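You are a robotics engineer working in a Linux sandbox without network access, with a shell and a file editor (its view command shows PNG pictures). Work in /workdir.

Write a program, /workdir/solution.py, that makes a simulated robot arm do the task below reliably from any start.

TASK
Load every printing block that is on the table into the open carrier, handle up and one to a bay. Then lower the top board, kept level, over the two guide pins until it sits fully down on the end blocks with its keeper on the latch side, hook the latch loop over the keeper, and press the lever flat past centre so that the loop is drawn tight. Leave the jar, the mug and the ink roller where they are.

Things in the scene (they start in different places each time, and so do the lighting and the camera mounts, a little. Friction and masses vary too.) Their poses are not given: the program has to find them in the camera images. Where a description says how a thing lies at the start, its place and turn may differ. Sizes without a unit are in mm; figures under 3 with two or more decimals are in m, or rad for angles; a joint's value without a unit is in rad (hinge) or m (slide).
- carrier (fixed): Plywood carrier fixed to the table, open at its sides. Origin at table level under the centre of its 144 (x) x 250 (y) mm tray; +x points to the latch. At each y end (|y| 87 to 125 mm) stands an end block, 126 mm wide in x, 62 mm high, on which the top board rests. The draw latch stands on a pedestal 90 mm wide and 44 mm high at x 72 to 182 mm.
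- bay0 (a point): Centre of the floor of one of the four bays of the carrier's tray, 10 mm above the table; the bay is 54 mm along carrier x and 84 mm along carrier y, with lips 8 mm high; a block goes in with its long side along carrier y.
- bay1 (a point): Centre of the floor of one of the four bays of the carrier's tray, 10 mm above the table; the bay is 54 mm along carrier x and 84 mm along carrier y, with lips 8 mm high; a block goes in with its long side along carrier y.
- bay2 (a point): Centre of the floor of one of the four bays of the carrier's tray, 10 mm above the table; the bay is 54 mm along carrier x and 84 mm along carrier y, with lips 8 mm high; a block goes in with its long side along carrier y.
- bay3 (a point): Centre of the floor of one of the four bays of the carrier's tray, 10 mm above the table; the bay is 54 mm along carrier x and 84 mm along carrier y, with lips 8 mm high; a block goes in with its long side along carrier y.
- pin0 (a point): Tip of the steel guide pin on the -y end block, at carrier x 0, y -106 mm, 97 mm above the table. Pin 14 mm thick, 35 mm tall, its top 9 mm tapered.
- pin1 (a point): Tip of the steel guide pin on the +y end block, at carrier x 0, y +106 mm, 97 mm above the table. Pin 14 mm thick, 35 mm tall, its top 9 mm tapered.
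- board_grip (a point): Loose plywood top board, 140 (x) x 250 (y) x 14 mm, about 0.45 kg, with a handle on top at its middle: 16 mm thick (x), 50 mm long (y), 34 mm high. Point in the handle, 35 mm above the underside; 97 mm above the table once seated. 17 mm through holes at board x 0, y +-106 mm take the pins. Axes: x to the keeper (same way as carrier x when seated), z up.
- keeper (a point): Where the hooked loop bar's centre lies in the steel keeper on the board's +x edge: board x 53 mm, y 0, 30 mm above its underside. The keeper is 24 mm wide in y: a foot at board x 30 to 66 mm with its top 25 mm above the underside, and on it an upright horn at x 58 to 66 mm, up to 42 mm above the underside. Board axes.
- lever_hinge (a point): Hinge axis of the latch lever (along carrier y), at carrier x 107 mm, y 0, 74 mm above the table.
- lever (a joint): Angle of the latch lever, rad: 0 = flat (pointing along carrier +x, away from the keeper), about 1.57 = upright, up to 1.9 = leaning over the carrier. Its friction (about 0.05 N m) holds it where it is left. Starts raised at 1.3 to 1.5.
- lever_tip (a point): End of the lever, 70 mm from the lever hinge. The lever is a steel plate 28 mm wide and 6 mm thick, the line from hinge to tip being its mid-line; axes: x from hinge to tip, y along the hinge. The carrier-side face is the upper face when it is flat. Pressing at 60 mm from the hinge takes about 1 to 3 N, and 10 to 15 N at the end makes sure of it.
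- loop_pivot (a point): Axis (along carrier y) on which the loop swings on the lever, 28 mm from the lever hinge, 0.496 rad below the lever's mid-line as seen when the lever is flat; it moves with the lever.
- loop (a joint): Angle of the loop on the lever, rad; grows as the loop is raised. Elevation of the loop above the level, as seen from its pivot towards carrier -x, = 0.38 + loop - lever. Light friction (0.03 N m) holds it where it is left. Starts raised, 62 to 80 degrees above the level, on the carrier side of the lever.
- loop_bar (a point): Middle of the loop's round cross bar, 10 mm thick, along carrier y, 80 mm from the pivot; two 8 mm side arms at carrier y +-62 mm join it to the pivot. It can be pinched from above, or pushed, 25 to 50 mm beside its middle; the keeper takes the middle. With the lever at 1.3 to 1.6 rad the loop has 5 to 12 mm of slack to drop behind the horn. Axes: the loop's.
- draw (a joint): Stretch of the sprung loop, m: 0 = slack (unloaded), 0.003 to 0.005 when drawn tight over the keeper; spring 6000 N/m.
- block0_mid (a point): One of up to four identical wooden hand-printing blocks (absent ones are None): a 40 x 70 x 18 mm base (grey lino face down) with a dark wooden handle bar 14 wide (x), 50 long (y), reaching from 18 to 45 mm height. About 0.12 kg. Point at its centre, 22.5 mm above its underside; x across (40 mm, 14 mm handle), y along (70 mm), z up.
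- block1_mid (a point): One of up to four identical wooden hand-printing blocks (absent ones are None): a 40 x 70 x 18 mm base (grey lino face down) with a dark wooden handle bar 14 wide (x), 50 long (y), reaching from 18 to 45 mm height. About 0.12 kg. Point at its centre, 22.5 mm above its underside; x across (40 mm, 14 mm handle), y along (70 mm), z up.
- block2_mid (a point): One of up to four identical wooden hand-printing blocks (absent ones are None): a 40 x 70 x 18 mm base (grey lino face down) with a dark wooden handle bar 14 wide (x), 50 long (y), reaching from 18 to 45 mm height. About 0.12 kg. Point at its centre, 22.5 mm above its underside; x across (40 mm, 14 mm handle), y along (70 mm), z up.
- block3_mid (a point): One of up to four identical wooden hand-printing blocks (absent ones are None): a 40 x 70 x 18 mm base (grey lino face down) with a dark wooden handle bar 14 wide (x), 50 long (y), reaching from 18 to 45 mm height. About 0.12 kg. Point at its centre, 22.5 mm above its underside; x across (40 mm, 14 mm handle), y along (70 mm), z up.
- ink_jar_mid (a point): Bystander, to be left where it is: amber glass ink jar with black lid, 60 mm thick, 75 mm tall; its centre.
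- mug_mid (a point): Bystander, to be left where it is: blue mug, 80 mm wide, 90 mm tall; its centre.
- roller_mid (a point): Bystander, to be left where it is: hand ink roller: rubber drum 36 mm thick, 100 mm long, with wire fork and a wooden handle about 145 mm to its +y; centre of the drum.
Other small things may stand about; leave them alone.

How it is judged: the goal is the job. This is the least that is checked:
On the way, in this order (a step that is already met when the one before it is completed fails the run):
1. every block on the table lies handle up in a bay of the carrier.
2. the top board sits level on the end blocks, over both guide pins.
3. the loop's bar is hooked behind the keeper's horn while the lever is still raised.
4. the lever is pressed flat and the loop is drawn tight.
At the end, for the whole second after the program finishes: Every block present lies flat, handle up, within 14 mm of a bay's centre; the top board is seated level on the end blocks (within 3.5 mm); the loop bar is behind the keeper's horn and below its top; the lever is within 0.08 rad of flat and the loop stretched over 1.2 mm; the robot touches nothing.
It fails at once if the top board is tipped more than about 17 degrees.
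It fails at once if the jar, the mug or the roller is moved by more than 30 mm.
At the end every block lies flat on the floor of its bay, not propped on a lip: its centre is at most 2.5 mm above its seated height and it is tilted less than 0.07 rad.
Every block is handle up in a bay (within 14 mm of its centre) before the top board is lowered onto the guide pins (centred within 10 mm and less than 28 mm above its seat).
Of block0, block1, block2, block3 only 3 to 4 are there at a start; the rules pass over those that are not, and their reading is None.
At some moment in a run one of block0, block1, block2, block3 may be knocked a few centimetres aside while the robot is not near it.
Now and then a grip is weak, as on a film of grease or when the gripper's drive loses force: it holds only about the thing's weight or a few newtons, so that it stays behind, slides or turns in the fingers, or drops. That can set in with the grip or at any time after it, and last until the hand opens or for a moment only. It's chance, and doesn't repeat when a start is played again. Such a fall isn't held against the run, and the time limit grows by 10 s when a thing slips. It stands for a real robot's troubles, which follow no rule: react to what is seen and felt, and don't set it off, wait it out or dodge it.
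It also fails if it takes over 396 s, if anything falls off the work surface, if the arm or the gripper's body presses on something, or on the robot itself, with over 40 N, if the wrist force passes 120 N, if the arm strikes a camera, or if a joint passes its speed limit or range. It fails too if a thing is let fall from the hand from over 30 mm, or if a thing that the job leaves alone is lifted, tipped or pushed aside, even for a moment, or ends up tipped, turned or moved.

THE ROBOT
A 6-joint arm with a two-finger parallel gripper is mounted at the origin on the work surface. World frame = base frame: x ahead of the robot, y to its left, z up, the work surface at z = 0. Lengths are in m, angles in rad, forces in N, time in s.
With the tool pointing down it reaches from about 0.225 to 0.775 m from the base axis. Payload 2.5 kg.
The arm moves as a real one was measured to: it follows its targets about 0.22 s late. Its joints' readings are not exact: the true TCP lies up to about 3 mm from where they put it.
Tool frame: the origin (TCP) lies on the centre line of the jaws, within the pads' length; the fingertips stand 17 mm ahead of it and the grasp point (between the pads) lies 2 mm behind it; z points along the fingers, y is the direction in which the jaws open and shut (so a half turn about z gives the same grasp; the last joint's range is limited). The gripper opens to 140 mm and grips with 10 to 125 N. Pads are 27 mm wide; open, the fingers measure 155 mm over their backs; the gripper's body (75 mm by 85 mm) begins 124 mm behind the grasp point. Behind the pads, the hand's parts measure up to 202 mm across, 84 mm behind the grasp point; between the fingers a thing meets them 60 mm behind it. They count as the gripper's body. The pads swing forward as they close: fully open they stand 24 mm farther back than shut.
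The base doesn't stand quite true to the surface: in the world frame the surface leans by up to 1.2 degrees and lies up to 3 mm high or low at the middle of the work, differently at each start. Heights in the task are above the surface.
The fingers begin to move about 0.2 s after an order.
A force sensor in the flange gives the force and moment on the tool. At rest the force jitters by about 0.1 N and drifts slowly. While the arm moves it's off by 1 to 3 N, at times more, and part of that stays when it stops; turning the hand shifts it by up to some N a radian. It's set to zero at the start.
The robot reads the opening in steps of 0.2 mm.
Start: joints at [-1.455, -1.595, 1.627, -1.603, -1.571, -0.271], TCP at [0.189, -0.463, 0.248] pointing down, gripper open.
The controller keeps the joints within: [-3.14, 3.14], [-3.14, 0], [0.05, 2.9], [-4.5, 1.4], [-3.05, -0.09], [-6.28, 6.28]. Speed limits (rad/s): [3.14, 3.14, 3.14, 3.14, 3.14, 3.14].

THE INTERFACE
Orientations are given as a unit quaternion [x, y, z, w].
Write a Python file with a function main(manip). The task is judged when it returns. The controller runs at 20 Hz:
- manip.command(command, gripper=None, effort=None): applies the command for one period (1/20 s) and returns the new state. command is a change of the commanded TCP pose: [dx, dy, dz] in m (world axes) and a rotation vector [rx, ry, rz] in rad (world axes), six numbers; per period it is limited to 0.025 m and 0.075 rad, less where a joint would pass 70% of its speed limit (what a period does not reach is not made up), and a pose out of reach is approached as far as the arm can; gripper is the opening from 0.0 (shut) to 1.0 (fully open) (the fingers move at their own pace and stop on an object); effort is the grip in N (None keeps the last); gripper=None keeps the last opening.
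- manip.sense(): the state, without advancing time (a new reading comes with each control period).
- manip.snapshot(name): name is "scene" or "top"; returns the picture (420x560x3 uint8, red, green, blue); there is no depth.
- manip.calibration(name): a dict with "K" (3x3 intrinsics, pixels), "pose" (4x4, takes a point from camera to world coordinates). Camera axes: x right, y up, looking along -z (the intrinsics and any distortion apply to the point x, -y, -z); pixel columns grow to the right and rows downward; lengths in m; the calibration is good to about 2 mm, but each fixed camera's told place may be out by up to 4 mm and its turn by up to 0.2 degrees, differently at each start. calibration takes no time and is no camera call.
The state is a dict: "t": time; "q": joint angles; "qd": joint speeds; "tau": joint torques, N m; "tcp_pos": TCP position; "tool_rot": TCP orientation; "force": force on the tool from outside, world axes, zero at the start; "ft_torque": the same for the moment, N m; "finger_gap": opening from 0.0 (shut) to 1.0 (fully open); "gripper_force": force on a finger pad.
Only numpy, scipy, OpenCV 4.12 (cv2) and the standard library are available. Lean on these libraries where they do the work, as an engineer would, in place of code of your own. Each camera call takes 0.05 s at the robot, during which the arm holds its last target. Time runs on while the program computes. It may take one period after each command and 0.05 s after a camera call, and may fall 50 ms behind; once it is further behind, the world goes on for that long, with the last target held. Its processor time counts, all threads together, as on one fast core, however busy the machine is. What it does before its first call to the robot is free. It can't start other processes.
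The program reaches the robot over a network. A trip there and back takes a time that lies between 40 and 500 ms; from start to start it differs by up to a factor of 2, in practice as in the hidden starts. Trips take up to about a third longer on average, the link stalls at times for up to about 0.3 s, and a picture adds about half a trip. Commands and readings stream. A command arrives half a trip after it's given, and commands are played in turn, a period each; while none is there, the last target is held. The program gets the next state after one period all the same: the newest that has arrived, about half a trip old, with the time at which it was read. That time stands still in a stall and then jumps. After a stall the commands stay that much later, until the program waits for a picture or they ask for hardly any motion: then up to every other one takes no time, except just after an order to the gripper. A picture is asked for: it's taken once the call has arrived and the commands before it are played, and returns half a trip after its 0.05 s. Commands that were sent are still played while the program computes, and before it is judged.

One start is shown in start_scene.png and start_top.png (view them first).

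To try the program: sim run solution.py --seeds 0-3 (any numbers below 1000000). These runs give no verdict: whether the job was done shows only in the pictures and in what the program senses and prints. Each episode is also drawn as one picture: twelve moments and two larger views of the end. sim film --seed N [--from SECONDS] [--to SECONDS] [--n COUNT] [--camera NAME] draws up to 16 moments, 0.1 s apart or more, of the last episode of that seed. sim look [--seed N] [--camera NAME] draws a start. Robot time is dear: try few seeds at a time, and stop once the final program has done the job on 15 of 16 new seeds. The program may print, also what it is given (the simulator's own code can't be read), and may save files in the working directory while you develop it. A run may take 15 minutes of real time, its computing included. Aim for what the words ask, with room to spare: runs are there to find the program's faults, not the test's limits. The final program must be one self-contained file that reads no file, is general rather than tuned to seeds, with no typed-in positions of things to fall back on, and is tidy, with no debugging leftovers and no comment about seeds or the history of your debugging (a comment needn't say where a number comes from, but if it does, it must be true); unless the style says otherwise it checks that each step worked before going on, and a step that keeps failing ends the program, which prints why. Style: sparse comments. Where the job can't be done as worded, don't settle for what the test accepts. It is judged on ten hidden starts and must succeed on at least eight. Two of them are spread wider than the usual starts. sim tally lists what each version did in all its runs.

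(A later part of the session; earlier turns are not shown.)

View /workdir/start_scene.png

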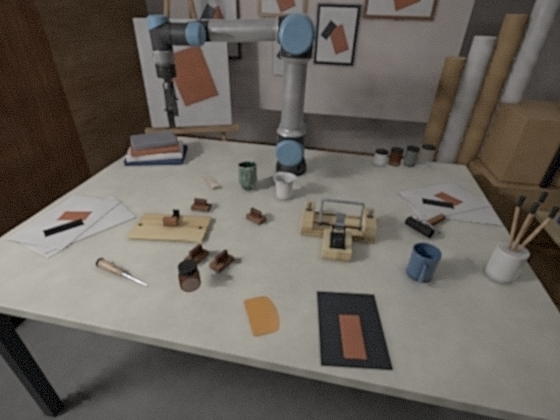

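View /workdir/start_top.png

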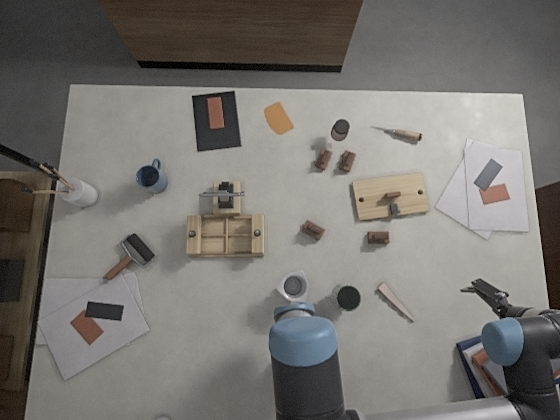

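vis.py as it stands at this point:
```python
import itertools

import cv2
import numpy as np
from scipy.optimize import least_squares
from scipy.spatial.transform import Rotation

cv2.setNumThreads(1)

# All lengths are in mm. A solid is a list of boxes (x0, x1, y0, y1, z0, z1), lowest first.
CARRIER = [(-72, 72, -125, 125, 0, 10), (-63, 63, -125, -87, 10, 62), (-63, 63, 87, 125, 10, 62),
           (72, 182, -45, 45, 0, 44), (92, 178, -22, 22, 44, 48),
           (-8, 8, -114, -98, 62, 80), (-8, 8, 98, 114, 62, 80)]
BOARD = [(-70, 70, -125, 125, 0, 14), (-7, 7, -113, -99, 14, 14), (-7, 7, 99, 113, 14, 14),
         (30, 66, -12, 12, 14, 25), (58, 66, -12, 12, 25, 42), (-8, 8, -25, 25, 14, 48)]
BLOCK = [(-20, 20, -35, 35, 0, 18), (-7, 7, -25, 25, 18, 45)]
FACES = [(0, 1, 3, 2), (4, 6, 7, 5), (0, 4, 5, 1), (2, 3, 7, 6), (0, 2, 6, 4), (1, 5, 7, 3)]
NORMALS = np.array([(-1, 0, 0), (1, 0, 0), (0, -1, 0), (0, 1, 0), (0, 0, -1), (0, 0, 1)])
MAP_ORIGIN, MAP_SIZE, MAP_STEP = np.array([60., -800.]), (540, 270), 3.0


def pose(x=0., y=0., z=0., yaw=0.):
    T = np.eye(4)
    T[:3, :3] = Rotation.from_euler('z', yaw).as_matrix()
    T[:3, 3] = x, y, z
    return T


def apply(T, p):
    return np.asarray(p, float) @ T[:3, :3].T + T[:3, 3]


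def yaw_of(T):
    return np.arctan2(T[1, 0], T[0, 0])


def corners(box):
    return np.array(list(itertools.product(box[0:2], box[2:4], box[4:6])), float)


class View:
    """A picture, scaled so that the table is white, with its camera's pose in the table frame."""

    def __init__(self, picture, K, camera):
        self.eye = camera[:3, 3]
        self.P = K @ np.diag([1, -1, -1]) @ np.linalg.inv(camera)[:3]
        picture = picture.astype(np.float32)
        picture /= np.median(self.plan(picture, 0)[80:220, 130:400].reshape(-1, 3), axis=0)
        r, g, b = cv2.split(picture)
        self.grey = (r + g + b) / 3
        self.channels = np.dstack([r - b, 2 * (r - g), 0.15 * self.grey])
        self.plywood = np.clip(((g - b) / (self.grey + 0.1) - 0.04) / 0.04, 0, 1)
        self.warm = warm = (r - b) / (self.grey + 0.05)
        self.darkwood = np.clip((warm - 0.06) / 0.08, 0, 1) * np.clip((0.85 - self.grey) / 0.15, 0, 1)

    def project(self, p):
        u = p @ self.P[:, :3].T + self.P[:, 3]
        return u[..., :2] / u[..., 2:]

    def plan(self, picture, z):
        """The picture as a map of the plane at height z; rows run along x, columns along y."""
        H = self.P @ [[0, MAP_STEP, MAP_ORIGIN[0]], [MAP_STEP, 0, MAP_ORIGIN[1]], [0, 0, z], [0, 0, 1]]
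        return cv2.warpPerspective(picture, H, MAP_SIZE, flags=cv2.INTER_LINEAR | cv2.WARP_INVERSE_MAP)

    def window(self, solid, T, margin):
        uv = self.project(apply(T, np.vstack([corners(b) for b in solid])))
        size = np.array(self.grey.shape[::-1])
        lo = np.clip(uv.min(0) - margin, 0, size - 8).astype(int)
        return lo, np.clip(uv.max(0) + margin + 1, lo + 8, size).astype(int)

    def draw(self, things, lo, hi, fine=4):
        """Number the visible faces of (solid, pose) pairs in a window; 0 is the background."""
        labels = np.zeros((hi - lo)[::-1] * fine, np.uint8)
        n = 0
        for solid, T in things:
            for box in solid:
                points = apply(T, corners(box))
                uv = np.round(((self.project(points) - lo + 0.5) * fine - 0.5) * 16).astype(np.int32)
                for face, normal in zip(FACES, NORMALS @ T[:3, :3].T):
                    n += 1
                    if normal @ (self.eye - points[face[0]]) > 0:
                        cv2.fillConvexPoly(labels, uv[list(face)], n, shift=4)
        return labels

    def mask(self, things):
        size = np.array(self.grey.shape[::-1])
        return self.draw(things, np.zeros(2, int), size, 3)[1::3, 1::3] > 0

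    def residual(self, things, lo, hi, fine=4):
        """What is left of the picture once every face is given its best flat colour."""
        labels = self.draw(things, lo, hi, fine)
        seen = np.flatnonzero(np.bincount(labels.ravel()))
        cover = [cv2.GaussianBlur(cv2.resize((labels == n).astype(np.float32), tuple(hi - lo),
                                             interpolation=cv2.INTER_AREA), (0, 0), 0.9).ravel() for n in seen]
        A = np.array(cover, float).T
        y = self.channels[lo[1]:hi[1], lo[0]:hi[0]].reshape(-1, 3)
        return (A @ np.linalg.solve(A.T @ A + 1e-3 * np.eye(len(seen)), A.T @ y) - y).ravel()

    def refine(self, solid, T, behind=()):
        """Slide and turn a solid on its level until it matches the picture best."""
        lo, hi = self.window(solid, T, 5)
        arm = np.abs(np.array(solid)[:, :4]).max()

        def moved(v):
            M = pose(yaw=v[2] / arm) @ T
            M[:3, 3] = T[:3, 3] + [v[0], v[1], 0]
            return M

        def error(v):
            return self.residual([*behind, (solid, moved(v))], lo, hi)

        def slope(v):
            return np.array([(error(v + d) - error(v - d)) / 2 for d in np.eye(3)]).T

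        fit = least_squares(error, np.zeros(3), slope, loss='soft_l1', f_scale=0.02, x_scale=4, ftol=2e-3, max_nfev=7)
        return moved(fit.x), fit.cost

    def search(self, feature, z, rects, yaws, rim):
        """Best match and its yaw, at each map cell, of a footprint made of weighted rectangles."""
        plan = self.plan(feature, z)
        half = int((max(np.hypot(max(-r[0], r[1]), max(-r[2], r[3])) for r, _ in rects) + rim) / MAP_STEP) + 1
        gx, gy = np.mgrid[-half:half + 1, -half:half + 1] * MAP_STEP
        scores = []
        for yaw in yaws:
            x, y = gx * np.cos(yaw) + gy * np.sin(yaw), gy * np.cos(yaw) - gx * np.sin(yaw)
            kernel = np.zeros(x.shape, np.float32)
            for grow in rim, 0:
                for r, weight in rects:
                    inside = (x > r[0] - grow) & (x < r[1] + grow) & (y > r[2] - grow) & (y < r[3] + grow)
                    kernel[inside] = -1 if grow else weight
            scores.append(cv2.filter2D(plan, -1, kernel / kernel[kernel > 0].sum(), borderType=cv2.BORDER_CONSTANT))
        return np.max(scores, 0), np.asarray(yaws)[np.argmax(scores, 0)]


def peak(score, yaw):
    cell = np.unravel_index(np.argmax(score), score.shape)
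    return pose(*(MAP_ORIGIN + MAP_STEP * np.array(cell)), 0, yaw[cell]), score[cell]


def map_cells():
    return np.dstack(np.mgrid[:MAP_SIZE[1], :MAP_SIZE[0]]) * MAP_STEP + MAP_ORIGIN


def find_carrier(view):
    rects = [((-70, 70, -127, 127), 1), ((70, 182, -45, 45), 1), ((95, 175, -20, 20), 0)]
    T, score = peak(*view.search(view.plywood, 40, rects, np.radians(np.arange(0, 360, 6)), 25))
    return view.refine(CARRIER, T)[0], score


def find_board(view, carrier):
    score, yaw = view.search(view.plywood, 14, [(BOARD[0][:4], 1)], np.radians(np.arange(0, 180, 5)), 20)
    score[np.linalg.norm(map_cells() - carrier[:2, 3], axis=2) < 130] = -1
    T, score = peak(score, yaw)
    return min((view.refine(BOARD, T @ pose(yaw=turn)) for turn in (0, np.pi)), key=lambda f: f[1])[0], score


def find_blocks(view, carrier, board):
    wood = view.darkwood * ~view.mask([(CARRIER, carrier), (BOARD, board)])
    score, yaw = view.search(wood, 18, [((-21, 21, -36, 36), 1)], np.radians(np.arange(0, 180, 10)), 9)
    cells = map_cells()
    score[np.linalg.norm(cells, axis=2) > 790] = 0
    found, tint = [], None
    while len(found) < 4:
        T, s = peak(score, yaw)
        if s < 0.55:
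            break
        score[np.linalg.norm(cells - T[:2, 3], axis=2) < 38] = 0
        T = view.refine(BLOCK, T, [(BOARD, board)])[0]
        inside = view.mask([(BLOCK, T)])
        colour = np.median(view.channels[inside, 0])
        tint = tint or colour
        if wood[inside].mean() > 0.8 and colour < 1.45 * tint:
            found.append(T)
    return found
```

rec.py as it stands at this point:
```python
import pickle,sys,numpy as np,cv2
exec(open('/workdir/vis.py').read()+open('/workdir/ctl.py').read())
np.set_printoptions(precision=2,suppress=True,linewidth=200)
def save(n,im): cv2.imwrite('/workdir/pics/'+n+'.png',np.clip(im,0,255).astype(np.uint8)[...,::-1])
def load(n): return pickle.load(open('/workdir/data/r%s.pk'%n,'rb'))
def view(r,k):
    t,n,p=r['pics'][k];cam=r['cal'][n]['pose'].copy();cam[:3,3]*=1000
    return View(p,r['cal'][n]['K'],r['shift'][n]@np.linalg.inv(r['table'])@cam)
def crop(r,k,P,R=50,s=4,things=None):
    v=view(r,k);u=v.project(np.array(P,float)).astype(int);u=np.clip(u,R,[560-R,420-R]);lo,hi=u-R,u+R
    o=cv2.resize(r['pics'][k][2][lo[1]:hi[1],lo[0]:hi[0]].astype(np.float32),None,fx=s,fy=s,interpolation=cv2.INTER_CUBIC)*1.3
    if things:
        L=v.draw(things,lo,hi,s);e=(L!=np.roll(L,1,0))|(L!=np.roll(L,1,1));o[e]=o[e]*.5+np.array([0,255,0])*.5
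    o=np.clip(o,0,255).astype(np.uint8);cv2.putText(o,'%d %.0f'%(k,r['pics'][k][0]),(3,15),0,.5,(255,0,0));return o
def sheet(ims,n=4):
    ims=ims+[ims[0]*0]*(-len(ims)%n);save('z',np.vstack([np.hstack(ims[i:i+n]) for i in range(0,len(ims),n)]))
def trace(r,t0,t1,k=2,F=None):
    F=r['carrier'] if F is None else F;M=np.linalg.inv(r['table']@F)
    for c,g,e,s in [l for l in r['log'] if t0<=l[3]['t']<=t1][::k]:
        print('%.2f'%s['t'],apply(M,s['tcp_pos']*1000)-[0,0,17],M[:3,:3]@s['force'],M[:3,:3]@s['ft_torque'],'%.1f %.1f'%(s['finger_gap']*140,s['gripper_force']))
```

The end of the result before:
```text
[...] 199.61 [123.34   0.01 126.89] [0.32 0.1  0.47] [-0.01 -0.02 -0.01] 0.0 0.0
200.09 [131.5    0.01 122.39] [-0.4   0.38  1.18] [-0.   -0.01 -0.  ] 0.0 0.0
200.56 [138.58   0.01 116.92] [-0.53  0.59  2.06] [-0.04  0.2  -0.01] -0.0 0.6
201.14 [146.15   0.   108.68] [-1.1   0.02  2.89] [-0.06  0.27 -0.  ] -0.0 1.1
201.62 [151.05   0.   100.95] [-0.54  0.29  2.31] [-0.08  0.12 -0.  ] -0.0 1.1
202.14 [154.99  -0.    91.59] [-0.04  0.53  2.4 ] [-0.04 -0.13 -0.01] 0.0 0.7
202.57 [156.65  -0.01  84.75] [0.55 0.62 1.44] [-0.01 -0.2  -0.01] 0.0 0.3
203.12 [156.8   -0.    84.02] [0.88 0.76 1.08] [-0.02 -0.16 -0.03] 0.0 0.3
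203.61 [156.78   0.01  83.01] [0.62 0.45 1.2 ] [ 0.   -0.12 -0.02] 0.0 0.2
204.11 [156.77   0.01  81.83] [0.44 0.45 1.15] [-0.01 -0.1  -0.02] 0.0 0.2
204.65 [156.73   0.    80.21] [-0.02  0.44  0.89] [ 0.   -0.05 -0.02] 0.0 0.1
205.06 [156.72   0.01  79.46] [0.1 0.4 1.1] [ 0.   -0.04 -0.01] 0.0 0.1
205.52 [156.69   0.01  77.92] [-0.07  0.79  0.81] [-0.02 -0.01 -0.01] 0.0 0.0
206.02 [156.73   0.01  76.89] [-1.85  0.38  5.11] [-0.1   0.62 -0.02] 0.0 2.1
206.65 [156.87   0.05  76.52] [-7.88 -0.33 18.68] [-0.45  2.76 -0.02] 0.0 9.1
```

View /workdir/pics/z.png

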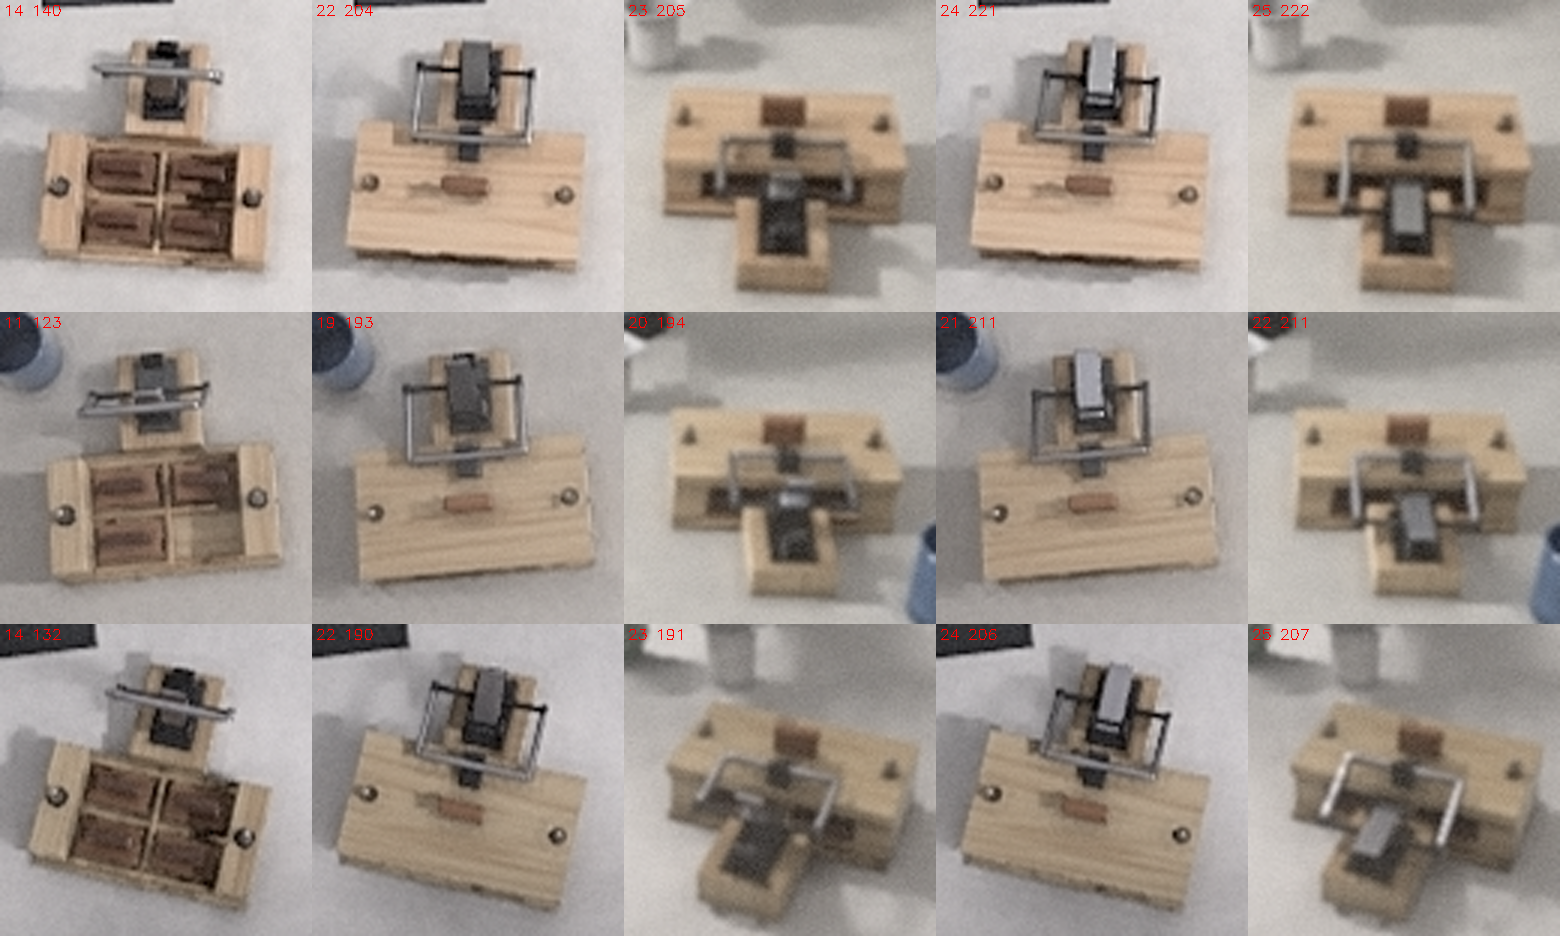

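```bash
cd /workdir; cat > e2.py <<'E'

def main(manip):
    job=Job(manip);arm=job.arm;job.survey();C=job.carrier
    rng=np.random.default_rng(int(C[0,3]))
    job.stand_back()
    for k in range(job.count):
        top=job.view('top');job.view('scene')
        bl=[T for T in find_blocks(top,C,job.board)]
        if k==0: first=bl
        bl=[T for T in bl if any(np.linalg.norm((T-F)[:2,3])<4 for F in first)] or bl
        if not bl: break
        T=facing(bl[0]);job.travel(at_height(T,90),gap=36);arm.move(at_height(T,24),150);arm.settle();arm.grip(0,25)
        arm.move(at_height(T,135))
        if k==0: G=C@pose(30,rng.uniform(-150,-128),135,rng.uniform(-.3,.3))
        elif k==1: G=C@pose(-30,rng.uniform(-85,-60),135,rng.uniform(-.1,.1))
        elif k==2: G=job.board@pose(rng.uniform(8,20),rng.uniform(-20,20),135);G=facing(G)
        else: G=C@pose(30+rng.uniform(-12,12),rng.uniform(10,40),135)
        arm.move(C@pose(0,-190,135));arm.move(G);arm.settle();arm.grip(40);job.stand_back()
    job.view('top');job.view('scene')
E
cat vis.py ctl.py e2.py wrap.py > dev.py; sim run dev.py --seeds 2,5,9,12 | grep  'seed\|pk\|Error'
```

```text
seed 2: ran (130.92 s, 2.77 s of it while the program computed)
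    /workdir/data/r23178247.pk
seed 5: ran (116.82 s, 2.49 s of it while the program computed)
    /workdir/data/r23158822.pk
seed 9: ran (133.97 s, 2.49 s of it while the program computed)
    /workdir/data/r23198076.pk
seed 12: ran (130.35 s, 2.65 s of it while the program computed)
    /workdir/data/r23178166.pk
seed 2 drawn, picture: /workdir/pics/film_25_2.png
seed 5 drawn, picture: /workdir/pics/film_25_5.png
seed 9 drawn, picture: /workdir/pics/film_25_9.png
seed 12 drawn, picture: /workdir/pics/film_25_12.png
```

```bash
cd /workdir; python3 -c "
from rec import *
ims=[]
for n in (23178247,23158822,23198076,23178166):
  r=load(n);C=r['carrier'];n=len(r['pics'])
  ims+=[crop(r,k,P,42,5) for P in (apply(C,[20,-50,30]),r['board'][:3,3]) for k in (n-2,n-1)]
sheet(ims,4)"
```

View /workdir/pics/z.png

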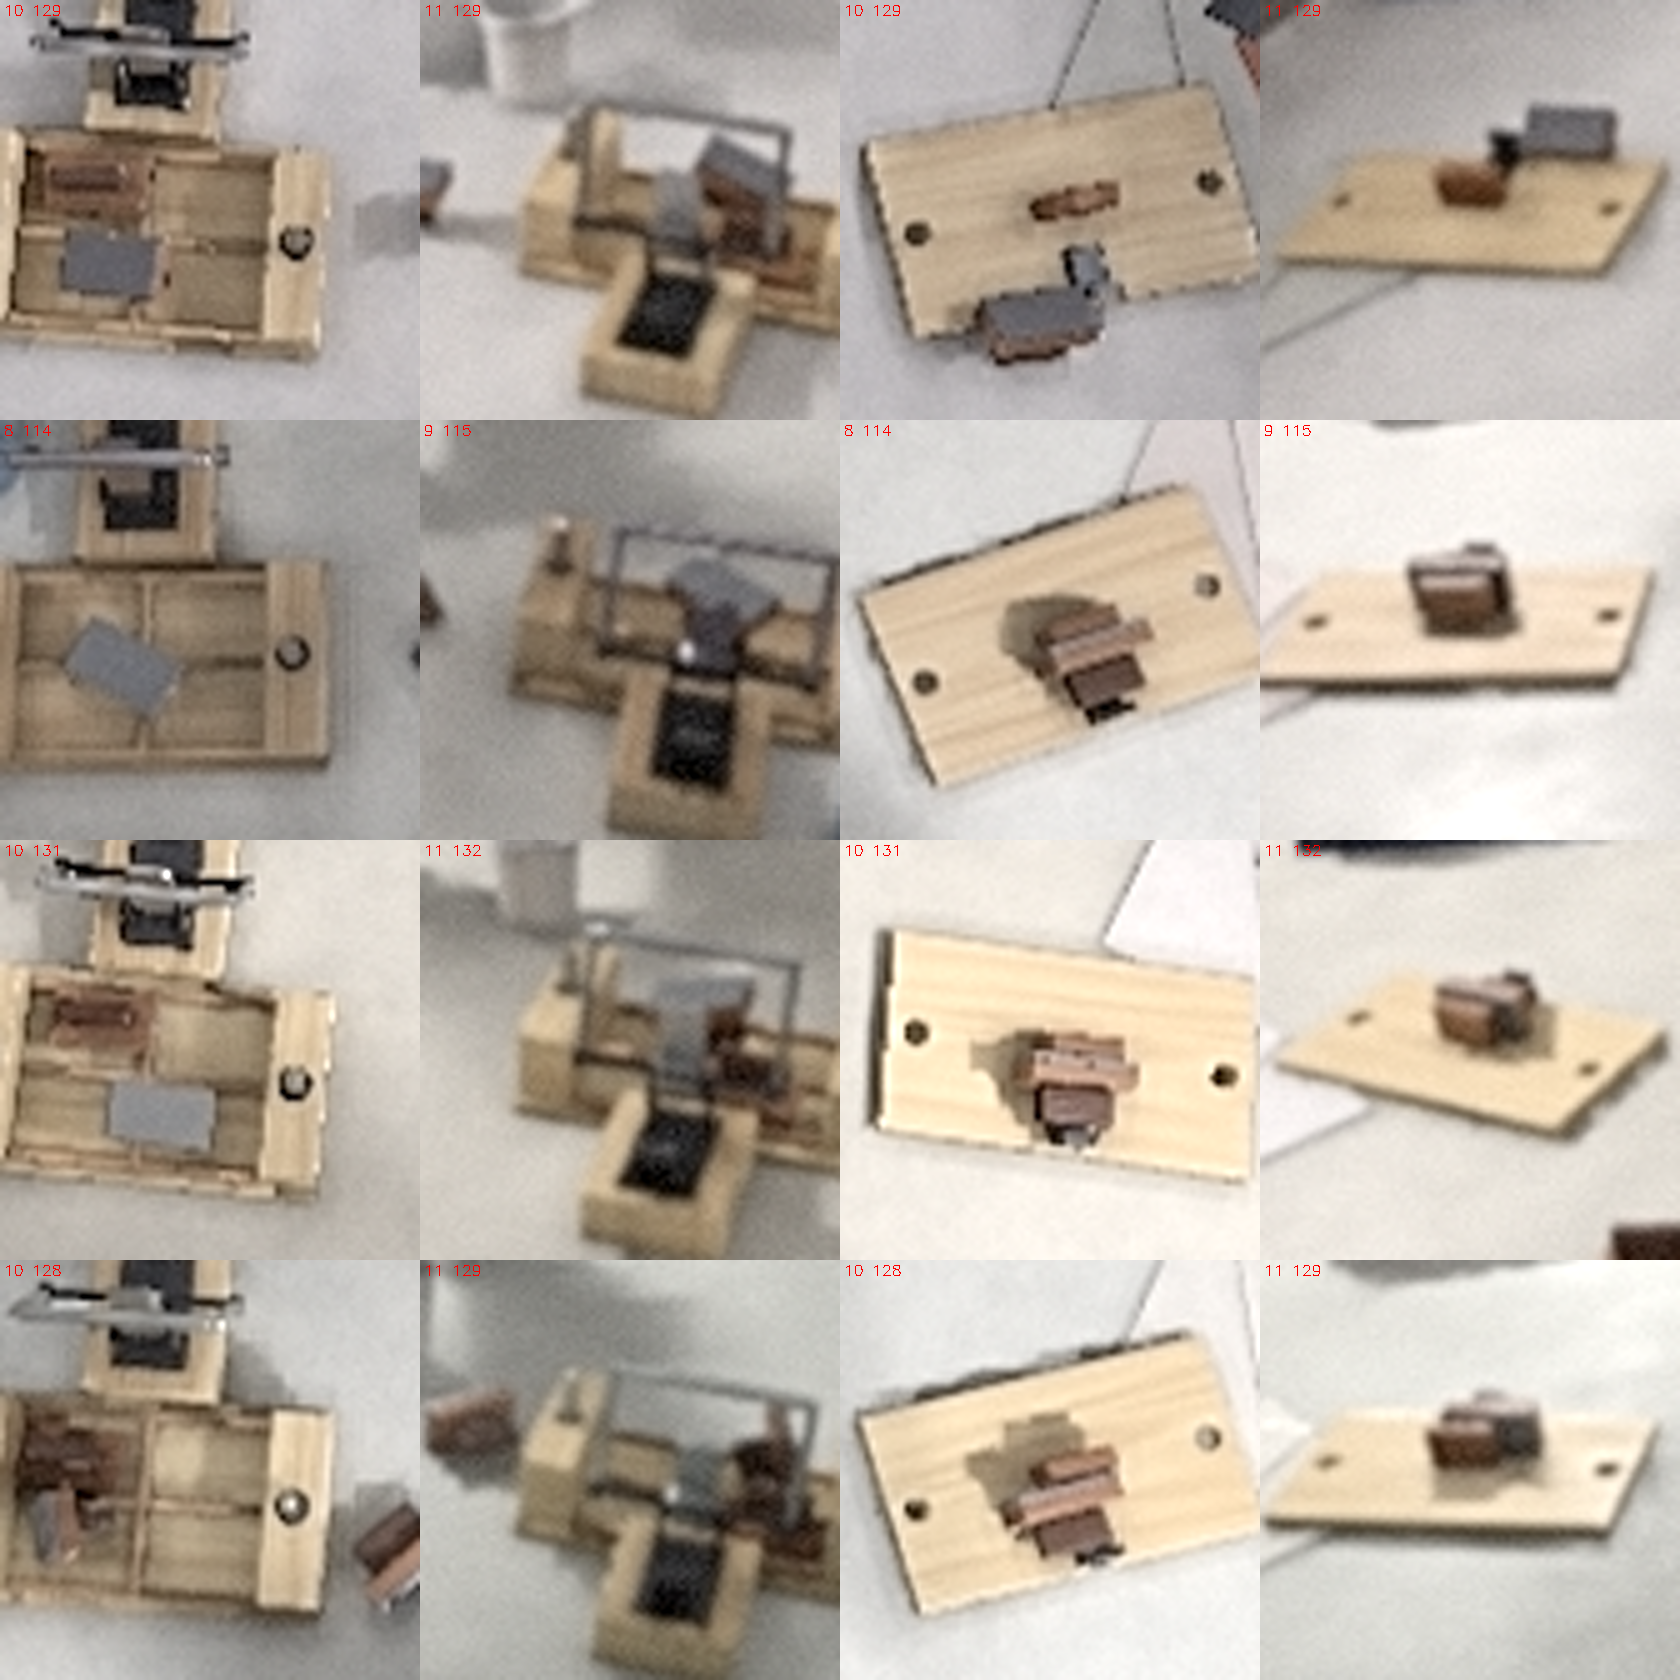

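```bash
cd /workdir; cat > vis.py <<'E'
"""Load the printing blocks into the carrier, fit the top board and close the draw latch.

Lengths are in mm and angles in rad. Poses are 4x4 matrices in the table frame, which is found by touch.
"""
import itertools

import cv2
import numpy as np
from scipy.optimize import least_squares
from scipy.spatial.transform import Rotation

cv2.setNumThreads(1)

# A solid is a list of boxes (x0, x1, y0, y1, z0, z1) in drawing order.
TRAY = [(-72, 72, -125, 125, 0, 10), (-63, -57, -87, 87, 10, 18), (-3, 3, -87, 87, 10, 18),
        (57, 63, -87, 87, 10, 18), (-57, 57, -3, 3, 10, 18)]
ENDS = [(-63, 63, -125, -87, 10, 62), (-63, 63, 87, 125, 10, 62),
        (-8, 8, -114, -98, 62, 80), (-8, 8, 98, 114, 62, 80)]
PEDESTAL = [(72, 182, -45, 45, 0, 44), (92, 178, -22, 22, 44, 48)]
CARRIER = TRAY + ENDS + PEDESTAL
BOARD = [(-70, 70, -125, 125, 0, 14), (-7, 7, -113, -99, 14, 14), (-7, 7, 99, 113, 14, 14),
         (30, 66, -12, 12, 14, 25), (58, 66, -12, 12, 25, 42), (-8, 8, -25, 25, 14, 48)]
BLOCK = [(-20, 20, -35, 35, 0, 18), (-7, 7, -25, 25, 18, 45)]
LEVER = [(0, 70, -14, 14, -3, 3)]
LOOP = [(-2, 2, -62, 62, -2, 2), (-80, 0, -66, -58, -3, 3), (-80, 0, 58, 66, -3, 3), (-84, -76, -66, 66, -4, 4)]
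FACES = [[0, 1, 3, 2], [4, 6, 7, 5], [0, 4, 5, 1], [2, 3, 7, 6], [0, 2, 6, 4], [1, 5, 7, 3]]
NORMALS = np.array([(-1, 0, 0), (1, 0, 0), (0, -1, 0), (0, 1, 0), (0, 0, -1), (0, 0, 1)])

BAYS = [(30, 45), (30, -45), (-30, 45), (-30, -45)]
BAY_FLOOR, SEAT, PIN_Y = 10, 62, 106
HINGE, KEEPER = np.array([107., 74.]), np.array([53., 92.])

MAP_ORIGIN, MAP_SIZE, MAP_STEP = np.array([60., -800.]), (540, 270), 3.
MAP_CELLS = np.dstack(np.mgrid[:MAP_SIZE[1], :MAP_SIZE[0]]) * MAP_STEP + MAP_ORIGIN


def pose(x=0., y=0., z=0., yaw=0., tilt=(0., 0., 0.)):
    T = np.eye(4)
    T[:3, :3] = (Rotation.from_rotvec(tilt) * Rotation.from_rotvec([0, 0, yaw])).as_matrix()
    T[:3, 3] = x, y, z
    return T


def apply(T, points):
    return np.asarray(points, float) @ T[:3, :3].T + T[:3, 3]


def yaw_of(T):
    return np.arctan2(T[1, 0], T[0, 0])


def at_height(T, z):
    return pose(z=z - T[2, 3]) @ T


def facing(T, yaw=0.):
    """Of a pose and its half turn, the one nearer to the yaw."""
    return T if np.cos(yaw_of(T) - yaw) >= 0 else T @ pose(yaw=np.pi)


def apart(A, B):
    return np.linalg.norm(A[:2, 3] - B[:2, 3])


def corners(*boxes):
    return np.array([c for b in boxes for c in itertools.product(b[0:2], b[2:4], b[4:6])], float)


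def loop_pivot(lever):
    return HINGE + 28 * np.array([np.cos(lever - 0.496), np.sin(lever - 0.496)])


def loop_bar(lever, elevation):
    return loop_pivot(lever) + 80 * np.array([-np.cos(elevation), np.sin(elevation)])


class View:
    """A picture, scaled so that the table is white, and its camera's projection from the table frame."""

    def __init__(self, picture, K, camera):
        self.eye = camera[:3, 3]
        self.P = K @ np.diag([1, -1, -1]) @ np.linalg.inv(camera)[:3]
        picture = picture.astype(np.float32)
        picture /= np.median(self.plan(picture, 0)[80:220, 130:400].reshape(-1, 3), axis=0)
        r, g, b = cv2.split(picture)
        self.grey = (r + g + b) / 3
        self.red, self.yellow = (r - g) / (self.grey + 0.1), (g - b) / (self.grey + 0.1)
        self.channels = np.dstack([r - b, 2 * (r - g), 0.15 * self.grey])
        self.plywood = np.clip((self.yellow - 0.04) / 0.04, 0, 1)
        self.darkwood = (np.clip((self.red + self.yellow - 0.055) / 0.07, 0, 1)
                         * np.clip((0.85 - self.grey) / 0.15, 0, 1))

    def project(self, points):
        u = points @ self.P[:, :3].T + self.P[:, 3]
        return u[..., :2] / u[..., 2:]

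    def plan(self, picture, z):
        """The picture as a map of the plane at height z; rows run along x, columns along y."""
        H = self.P @ [[0, MAP_STEP, MAP_ORIGIN[0]], [MAP_STEP, 0, MAP_ORIGIN[1]], [0, 0, z], [0, 0, 1]]
        return cv2.warpPerspective(picture, H, MAP_SIZE, flags=cv2.INTER_LINEAR | cv2.WARP_INVERSE_MAP)

    def window(self, points, margin=5):
        uv = self.project(points)
        size = np.array(self.grey.shape[::-1])
        lo = np.clip(uv.min(0) - margin, 0, size - 8).astype(int)
        return lo, np.clip(uv.max(0) + margin + 1, lo + 8, size).astype(int)

    def draw(self, things, lo, hi, fine):
        """Number the faces of (solid, pose) pairs in a window, at `fine` samples a pixel; 0 is the background."""
        labels = np.zeros((hi - lo)[::-1] * fine, np.uint8)
        n = 0
        for solid, T in things:
            points = apply(T, corners(*solid)).reshape(-1, 8, 3)
            uv = np.round(((self.project(points) - lo + 0.5) * fine - 0.5) * 16).astype(np.int32)
            shown = ((self.eye - points[:, [f[0] for f in FACES]]) * (NORMALS @ T[:3, :3].T)).sum(2) > 0
            for box, face in np.argwhere(shown):
                n += 1
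                cv2.fillConvexPoly(labels, uv[box, FACES[face]], n, shift=4)
        return labels

    def mask(self, *things):
        return self.draw(things, np.zeros(2, int), np.array(self.grey.shape[::-1]), 3)[1::3, 1::3] > 0

    def residual(self, things, lo, hi, fine=4):
        """What is left of a window of the picture once every face is given its best flat colour."""
        labels = self.draw(things, lo, hi, fine)
        seen = np.cumsum(np.bincount(labels.ravel()) > 0)
        (w, h), n = hi - lo, seen[-1]
        pixel = np.add.outer(np.arange(h * fine) // fine * w, np.arange(w * fine) // fine)
        cover = np.bincount((pixel * n + seen[labels] - 1).ravel(), minlength=h * w * n).astype(np.float32)
        A = cv2.GaussianBlur(cover.reshape(h, w, n) / fine ** 2, (7, 7), 0.9).reshape(-1, n)
        y = self.channels[lo[1]:hi[1], lo[0]:hi[0]].reshape(-1, 3)
        return (A @ np.linalg.solve(A.T @ A + 0.01 * np.eye(n), A.T @ y) - y).ravel()

    def refine(self, solid, T, behind=(), before=(), free=(0, 1, 5)):
        """Move a solid to its best match; `free` picks from shifts along and turns about x, y, z. Gives pose, cost."""
        lo, hi = self.window(apply(T, corners(*solid)))
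        radius = np.abs(solid).max()

        def moved(values):
            v = np.zeros(6)
            v[list(free)] = values
            M = pose(tilt=v[3:] / radius) @ T
            M[:3, 3] = T[:3, 3] + v[:3]
            return M

        def error(v):
            return self.residual([*behind, (solid, moved(v)), *before], lo, hi)

        def slope(v):
            return np.array([(error(v + d) - error(v - d)) / 2 for d in np.eye(len(v))]).T

        fit = least_squares(error, np.zeros(len(free)), slope, loss='soft_l1', f_scale=0.02,
                            x_scale=4, ftol=2e-3, max_nfev=7)
        return moved(fit.x), fit.cost

    def search(self, feature, z, rects, yaws, rim):
        """Best score and its yaw, at each map cell, of a footprint of weighted rectangles with an empty rim."""
        plan = self.plan(feature, z)
        half = int((max(np.hypot(max(-r[0], r[1]), max(-r[2], r[3])) for r, _ in rects) + rim) / MAP_STEP) + 1
        gx, gy = np.mgrid[-half:half + 1, -half:half + 1] * MAP_STEP
        scores = []
        for yaw in yaws:
            x, y = gx * np.cos(yaw) + gy * np.sin(yaw), gy * np.cos(yaw) - gx * np.sin(yaw)
            kernel = np.zeros(x.shape, np.float32)
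            for grow in rim, 0:
                for r, weight in rects:
                    inside = (x > r[0] - grow) & (x < r[1] + grow) & (y > r[2] - grow) & (y < r[3] + grow)
                    kernel[inside] = -1 if grow else weight
            scores.append(cv2.filter2D(plan, -1, kernel / kernel[kernel > 0].sum(), borderType=cv2.BORDER_CONSTANT))
        return np.max(scores, 0), yaws[np.argmax(scores, 0)]


def peak(score, yaw):
    cell = np.unravel_index(np.argmax(score), score.shape)
    return pose(*MAP_CELLS[cell], 0, yaw[cell]), score[cell]


def find_carrier(view):
    rects = [((-70, 70, -127, 127), 1), ((70, 182, -45, 45), 1), ((95, 175, -20, 20), 0)]
    T, score = peak(*view.search(view.plywood, 40, rects, np.radians(np.arange(0, 360, 6)), 25))
    return view.refine(CARRIER, T)[0] if score > 0.6 else None


def find_board(view, carrier):
    """The board lying flat on the table, or None."""
    plywood = view.plywood * ~view.mask((CARRIER, carrier))
    T, score = peak(*view.search(plywood, 14, [(BOARD[0], 1)], np.radians(np.arange(0, 180, 5)), 20))
    if score < 0.6:
        return None
    return min((view.refine(BOARD, T @ pose(yaw=turn)) for turn in (0, np.pi)), key=lambda fit: fit[1])[0]


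def block_candidates(view, wood, least):
    score, yaw = view.search(wood, 22, [((-21, 21, -36, 36), 1)], np.radians(np.arange(0, 180, 10)), 9)
    score[np.linalg.norm(MAP_CELLS, axis=2) > 800] = 0
    while score.max() > least:
        T, s = peak(score, yaw)
        score[np.linalg.norm(MAP_CELLS - T[:2, 3], axis=2) < 38] = 0
        yield T, s


class BlockFinder:
    """Counts the blocks in the first picture and learns from it how to tell them from plywood and clutter."""

    def __init__(self, view, carrier, board):
        self.carrier = carrier
        plywood = view.mask((CARRIER, carrier), (BOARD, board))
        wood = view.darkwood * ~plywood
        blocks, tint = [], None
        for T, _ in block_candidates(view, wood, 0.55):
            T = view.refine(BLOCK, T, [(BOARD, board)])[0]
            inside = view.mask((BLOCK, T))
            colour = np.median(view.channels[inside, 0])
            tint = tint or colour
            if len(blocks) < 4 and wood[inside].mean() > 0.8 and colour < 1.45 * tint:
                blocks.append(T)
        self.count = len(blocks)
        self.first = blocks
        inside = view.mask(*[(BLOCK, T) for T in blocks])
        self.hue = view.red[plywood].sum() / view.yellow[plywood].sum()
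        self.redness = np.median((view.red - self.hue * view.yellow)[inside])
        known = cv2.dilate(np.uint8(inside | plywood), np.ones((7, 7))) > 0
        self.clutter = (view.darkwood > 0.3) & ~known

    def wood(self, view):
        redness = cv2.GaussianBlur(view.red - self.hue * view.yellow, (0, 0), 0.7) / self.redness
        return view.darkwood * np.clip((redness - 0.25) / 0.4, 0, 1) * ~self.clutter

    def find(self, view, board):
        """Poses of the blocks that stand handle up."""
        wood = self.wood(view) * ~view.mask((BOARD[-1:], board))
        blocks = []
        for T, s in itertools.islice(block_candidates(view, wood, 0.35), self.count):
            x, y, _ = np.abs(apply(np.linalg.inv(self.carrier), T[:3, 3]))
            u, v, _ = np.abs(apply(np.linalg.inv(board), T[:3, 3]))
            z = BAY_FLOOR if x < 72 and y < 87 else 14 if u < 70 and v < 125 else 0
            behind = [(BOARD, board), (TRAY + PEDESTAL, self.carrier)]
            T = view.refine(BLOCK, at_height(T, z), behind, [(ENDS, self.carrier)])[0]
            blocks.append((facing(T, yaw_of(self.carrier)), s, wood[view.mask((BLOCK, T))].mean()))
        return blocks


def find_latch(views, carrier):
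    """Lever angle and loop elevation, with the board seated."""
    windows = [view.window(apply(carrier, corners((35, 180, -68, 68, 60, 180))), 2) for view in views]
    fixed = [(TRAY[:1] + ENDS[:2], carrier), (BOARD, carrier @ pose(z=SEAT)), (PEDESTAL, carrier)]

    def cost(lever, elevation):
        x, z = loop_pivot(lever)
        moving = [(LOOP, carrier @ pose(x, 0, z, tilt=(0, elevation, 0))),
                  (LEVER, carrier @ pose(HINGE[0], 0, HINGE[1], tilt=(0, -lever, 0)))]
        return sum(np.sum(view.residual(fixed + moving, *w, 2) ** 2) for view, w in zip(views, windows))

    grid = itertools.product(np.arange(0, 1.7, 0.35), np.arange(-0.05, 1.6, 0.11))
    best = min(grid, key=lambda v: cost(*v))
    for step in 1, 0.5, 0.25:
        near = itertools.product(best[0] + np.array([-0.17, 0, 0.17]) * step, best[1] + np.array([-0.06, 0, 0.06]) * step)
        best = min(near, key=lambda v: cost(*v))
    return best
E
cat > rec2.py <<'E'
s=open('/workdir/rec.py').read().replace("+open('/workdir/ctl.py').read()","")
exec(s)
import time
def f(T): return np.r_[T[:3,3],np.degrees(yaw_of(T))].round(1)
E
cat > t3.py <<'E'
from rec2 import *
ims=[]
for n in (22563516,22840197,22849911,22823849,23178247,23158822,23198076,23178166):
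    r=load(n);C=r['carrier'];B=r['board'];v=view(r,0);F=BlockFinder(v,C,B);print(n,F.count,F.hue,F.redness)
    tops=[k for k,p in enumerate(r['pics']) if p[1]=='top']
    k=tops[F.count+1] if n<23000000 else tops[-1]
    t=time.process_time();v=view(r,k);bl=F.find(v,B)
    print('   ',*['%s %.2f %.2f'%(f(np.linalg.inv(C)@T),s,w) for T,s,w in bl],time.process_time()-t)
    ims.append(crop(r,k,C[:3,3],42,5,[(BLOCK,b[0]) for b in bl]))
    r['pics'][k]=(0,'top',np.dstack([F.wood(v)*190]*3));ims.append(crop(r,k,C[:3,3],42,5))
    if n<23000000:
        s=view(r,1);Cs=s.refine(CARRIER,C)[0];Bs=s.refine(BOARD,B)[0];print('   scene',f(Cs)-f(C),f(Bs)-f(B),[(s.refine(BLOCK,T)[0]-T)[:2,3] for T in F.first])
        r['shift']['scene']=pose(*(C-Cs)[:3,3]);N=len(r['pics'])
        for a in (N-7,N-4,N-2):
            t=time.process_time();V=[view(r,a),view(r,a+1)]
            print('   latch',*[np.r_[(q:=find_latch(vs,C)),loop_bar(*q)] for vs in (V,V[:1],V[1:])],(time.process_time()-t)/2)
sheet(ims,4)
E
OMP_NUM_THREADS=1 OPENBLAS_NUM_THREADS=1 python3 t3.py
```

View /workdir/pics/z.png

```text
22563516 4 0.8330726 0.10874617
    [-38.2 -42.1  10.   -3.5] 0.60 0.96 [-31.7  53.4  10.   -0.1] 0.59 0.94 [ 30.  -47.5  10.   -8.3] 0.53 0.97 [ 21.8  71.6  10.  -84. ] 0.52 0.72 0.2699301679999999
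   scene [-7.  -1.2  0.   0.1] [-6.1 -2.8  0.  -0.6] [array([ 0.67, -1.74]), array([-2.22, -2.37]), array([-4.79, -1.77]), array([-4.14, -6.05])]
   latch [  1.44   1.11  88.15 168.55] [  1.44   1.13  89.23 169.07] [  1.44   1.13  88.87 168.9 ] 0.24093395550000007
   latch [ 0.92  0.05 52.61 89.98] [ 0.53  0.06 55.13 79.75] [ 0.96  0.02 52.   88.66] 0.22461205250000005
   latch [-0.13  0.44 57.18 91.36] [-0.13  0.43 57.18 91.36] [ 0.    0.42 58.58 93.3 ] 0.2215732104999999
22840197 4 1.0390693 0.085565485
    [-30.5  52.2  10.   -3.8] 0.67 0.92 [ 33.6 -47.1  10.    5.9] 0.66 0.97 [-35.1 -43.8  10.  -11.8] 0.61 0.95 [32.5 52.4 10.   1.3] 0.61 0.95 0.2568478679999999
   scene [-0.9  0.   0.   0. ] [-2.9  0.1  0.  -0.2] [array([1.5 , 0.99]), array([ 0.02, -0.28]), array([1.84, 2.08]), array([0.08, 3.51])]
   latch [  1.4    0.58  57.4  139.84] [  1.4    0.53  55.29 136.45] [  1.4    0.67  61.86 145.99] 0.21297143899999993
   latch [ 0.92  0.05 52.61 89.98] [ 0.7   0.18 55.78 94.39] [ 0.92  0.02 52.52 87.58] 0.21456067
   latch [-0.09  0.42 57.36 91.25] [-0.09  0.41 56.88 90.15] [-0.09  0.42 57.36 91.25] 0.2182624875000001
22849911 3 0.81666833 0.094513595
    [-30.6  41.4  10.   -0.2] 0.70 0.98 [29.  42.2 10.  -0.7] 0.67 0.98 [ 27.5 -44.4  10.    3.5] 0.65 0.99 0.2300717969999999
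   scene [ 4.5  1.2  0.  -0.1] [ 7.5  3.6  0.  -0.1] [array([5.82, 4.98]), array([-0.3 , -2.43]), array([ 2.27, -4.27])]
   latch [  1.48   1.17  91.54 171.21] [  1.48   1.16  90.44 170.74] [  1.48   1.11  86.81 169.05] 0.22299971200000002
   latch [ 0.92  0.04 52.56 88.78] [ 0.53  0.07 55.21 80.95] [ 0.92  0.04 52.56 88.78] 0.21570044100000008
   latch [-0.17  0.42 55.97 89.32] [-0.09  0.36 55.39 86.44] [-0.13  0.42 56.68 90.27] 0.22025108950000005
22823849 4 0.7251593 0.09660849
    [30.7 52.3 10.   1.5] 0.66 0.92 [-32.2  51.8  10.    1.2] 0.64 0.90 [-32.7 -46.1  10.   -8.1] 0.64 0.96 [ 33.4 -46.9  10.    2.2] 0.60 0.99 0.29912633
   scene [1.1 1.3 0.  0.5] [ 2.   6.6  0.  -0.7] [array([1.71, 4.91]), array([10.69,  6.13]), array([6.81, 6.24]), array([ 1.06, -1.11])]
   latch [  1.36   1.25 100.39 171.29] [  0.66   1.17 103.79 152.32] [  1.4    1.33 105.24 173.69] 0.2834532430000003
   latch [ 0.87  0.06 53.23 89.43] [ 0.7   0.2  56.01 95.57] [ 0.92  0.02 52.52 87.58] 0.2757452019999995
   latch [ 0.    0.42 58.58 93.3 ] [ 0.    0.42 58.58 93.3 ] [ 0.    0.41 58.1  92.2 ] 0.27444648599999955
23178247 4 0.6728953 0.11147976
    [31.5 38.9 10.  -0.5] 0.61 0.95 [ 40.7  11.8  10.  -87.4] 0.52 0.64 [  64.  -630.8    0.    19.2] 0.44 0.42 0.2599621679999995
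23158822 3 0.9245696 0.09578468
    [  55.9 -759.5   14.    53.7] 0.60 0.64 [  -2.4 -225.9    0.   -50.9] 0.52 0.51 0.22748401499999993
23198076 4 0.6316388 0.11115268
    [ 255.7 -348.2    0.    17.5] 0.88 0.89 [37.4 31.1 10.   1. ] 0.73 0.97 [  45.3 -607.5   14.    -2.3] 0.62 0.58 0.2520126539999996
23178166 4 0.7724385 0.12906104
    [ -21.6 -172.9    0.    47.7] 0.70 0.74 [28.2 50.4 10.  -3.7] 0.66 0.97 [ 128.9 -695.5   14.     7.1] 0.57 0.56 [-10.   37.9  10.   57.9] 0.42 0.63 0.29090992300000096
<string>:84: RuntimeWarning: divide by zero encountered in divide
<string>:84: RuntimeWarning: invalid value encountered in divide
<string>:87: RuntimeWarning: invalid value encountered in subtract
<string>:88: RuntimeWarning: invalid value encountered in subtract
```

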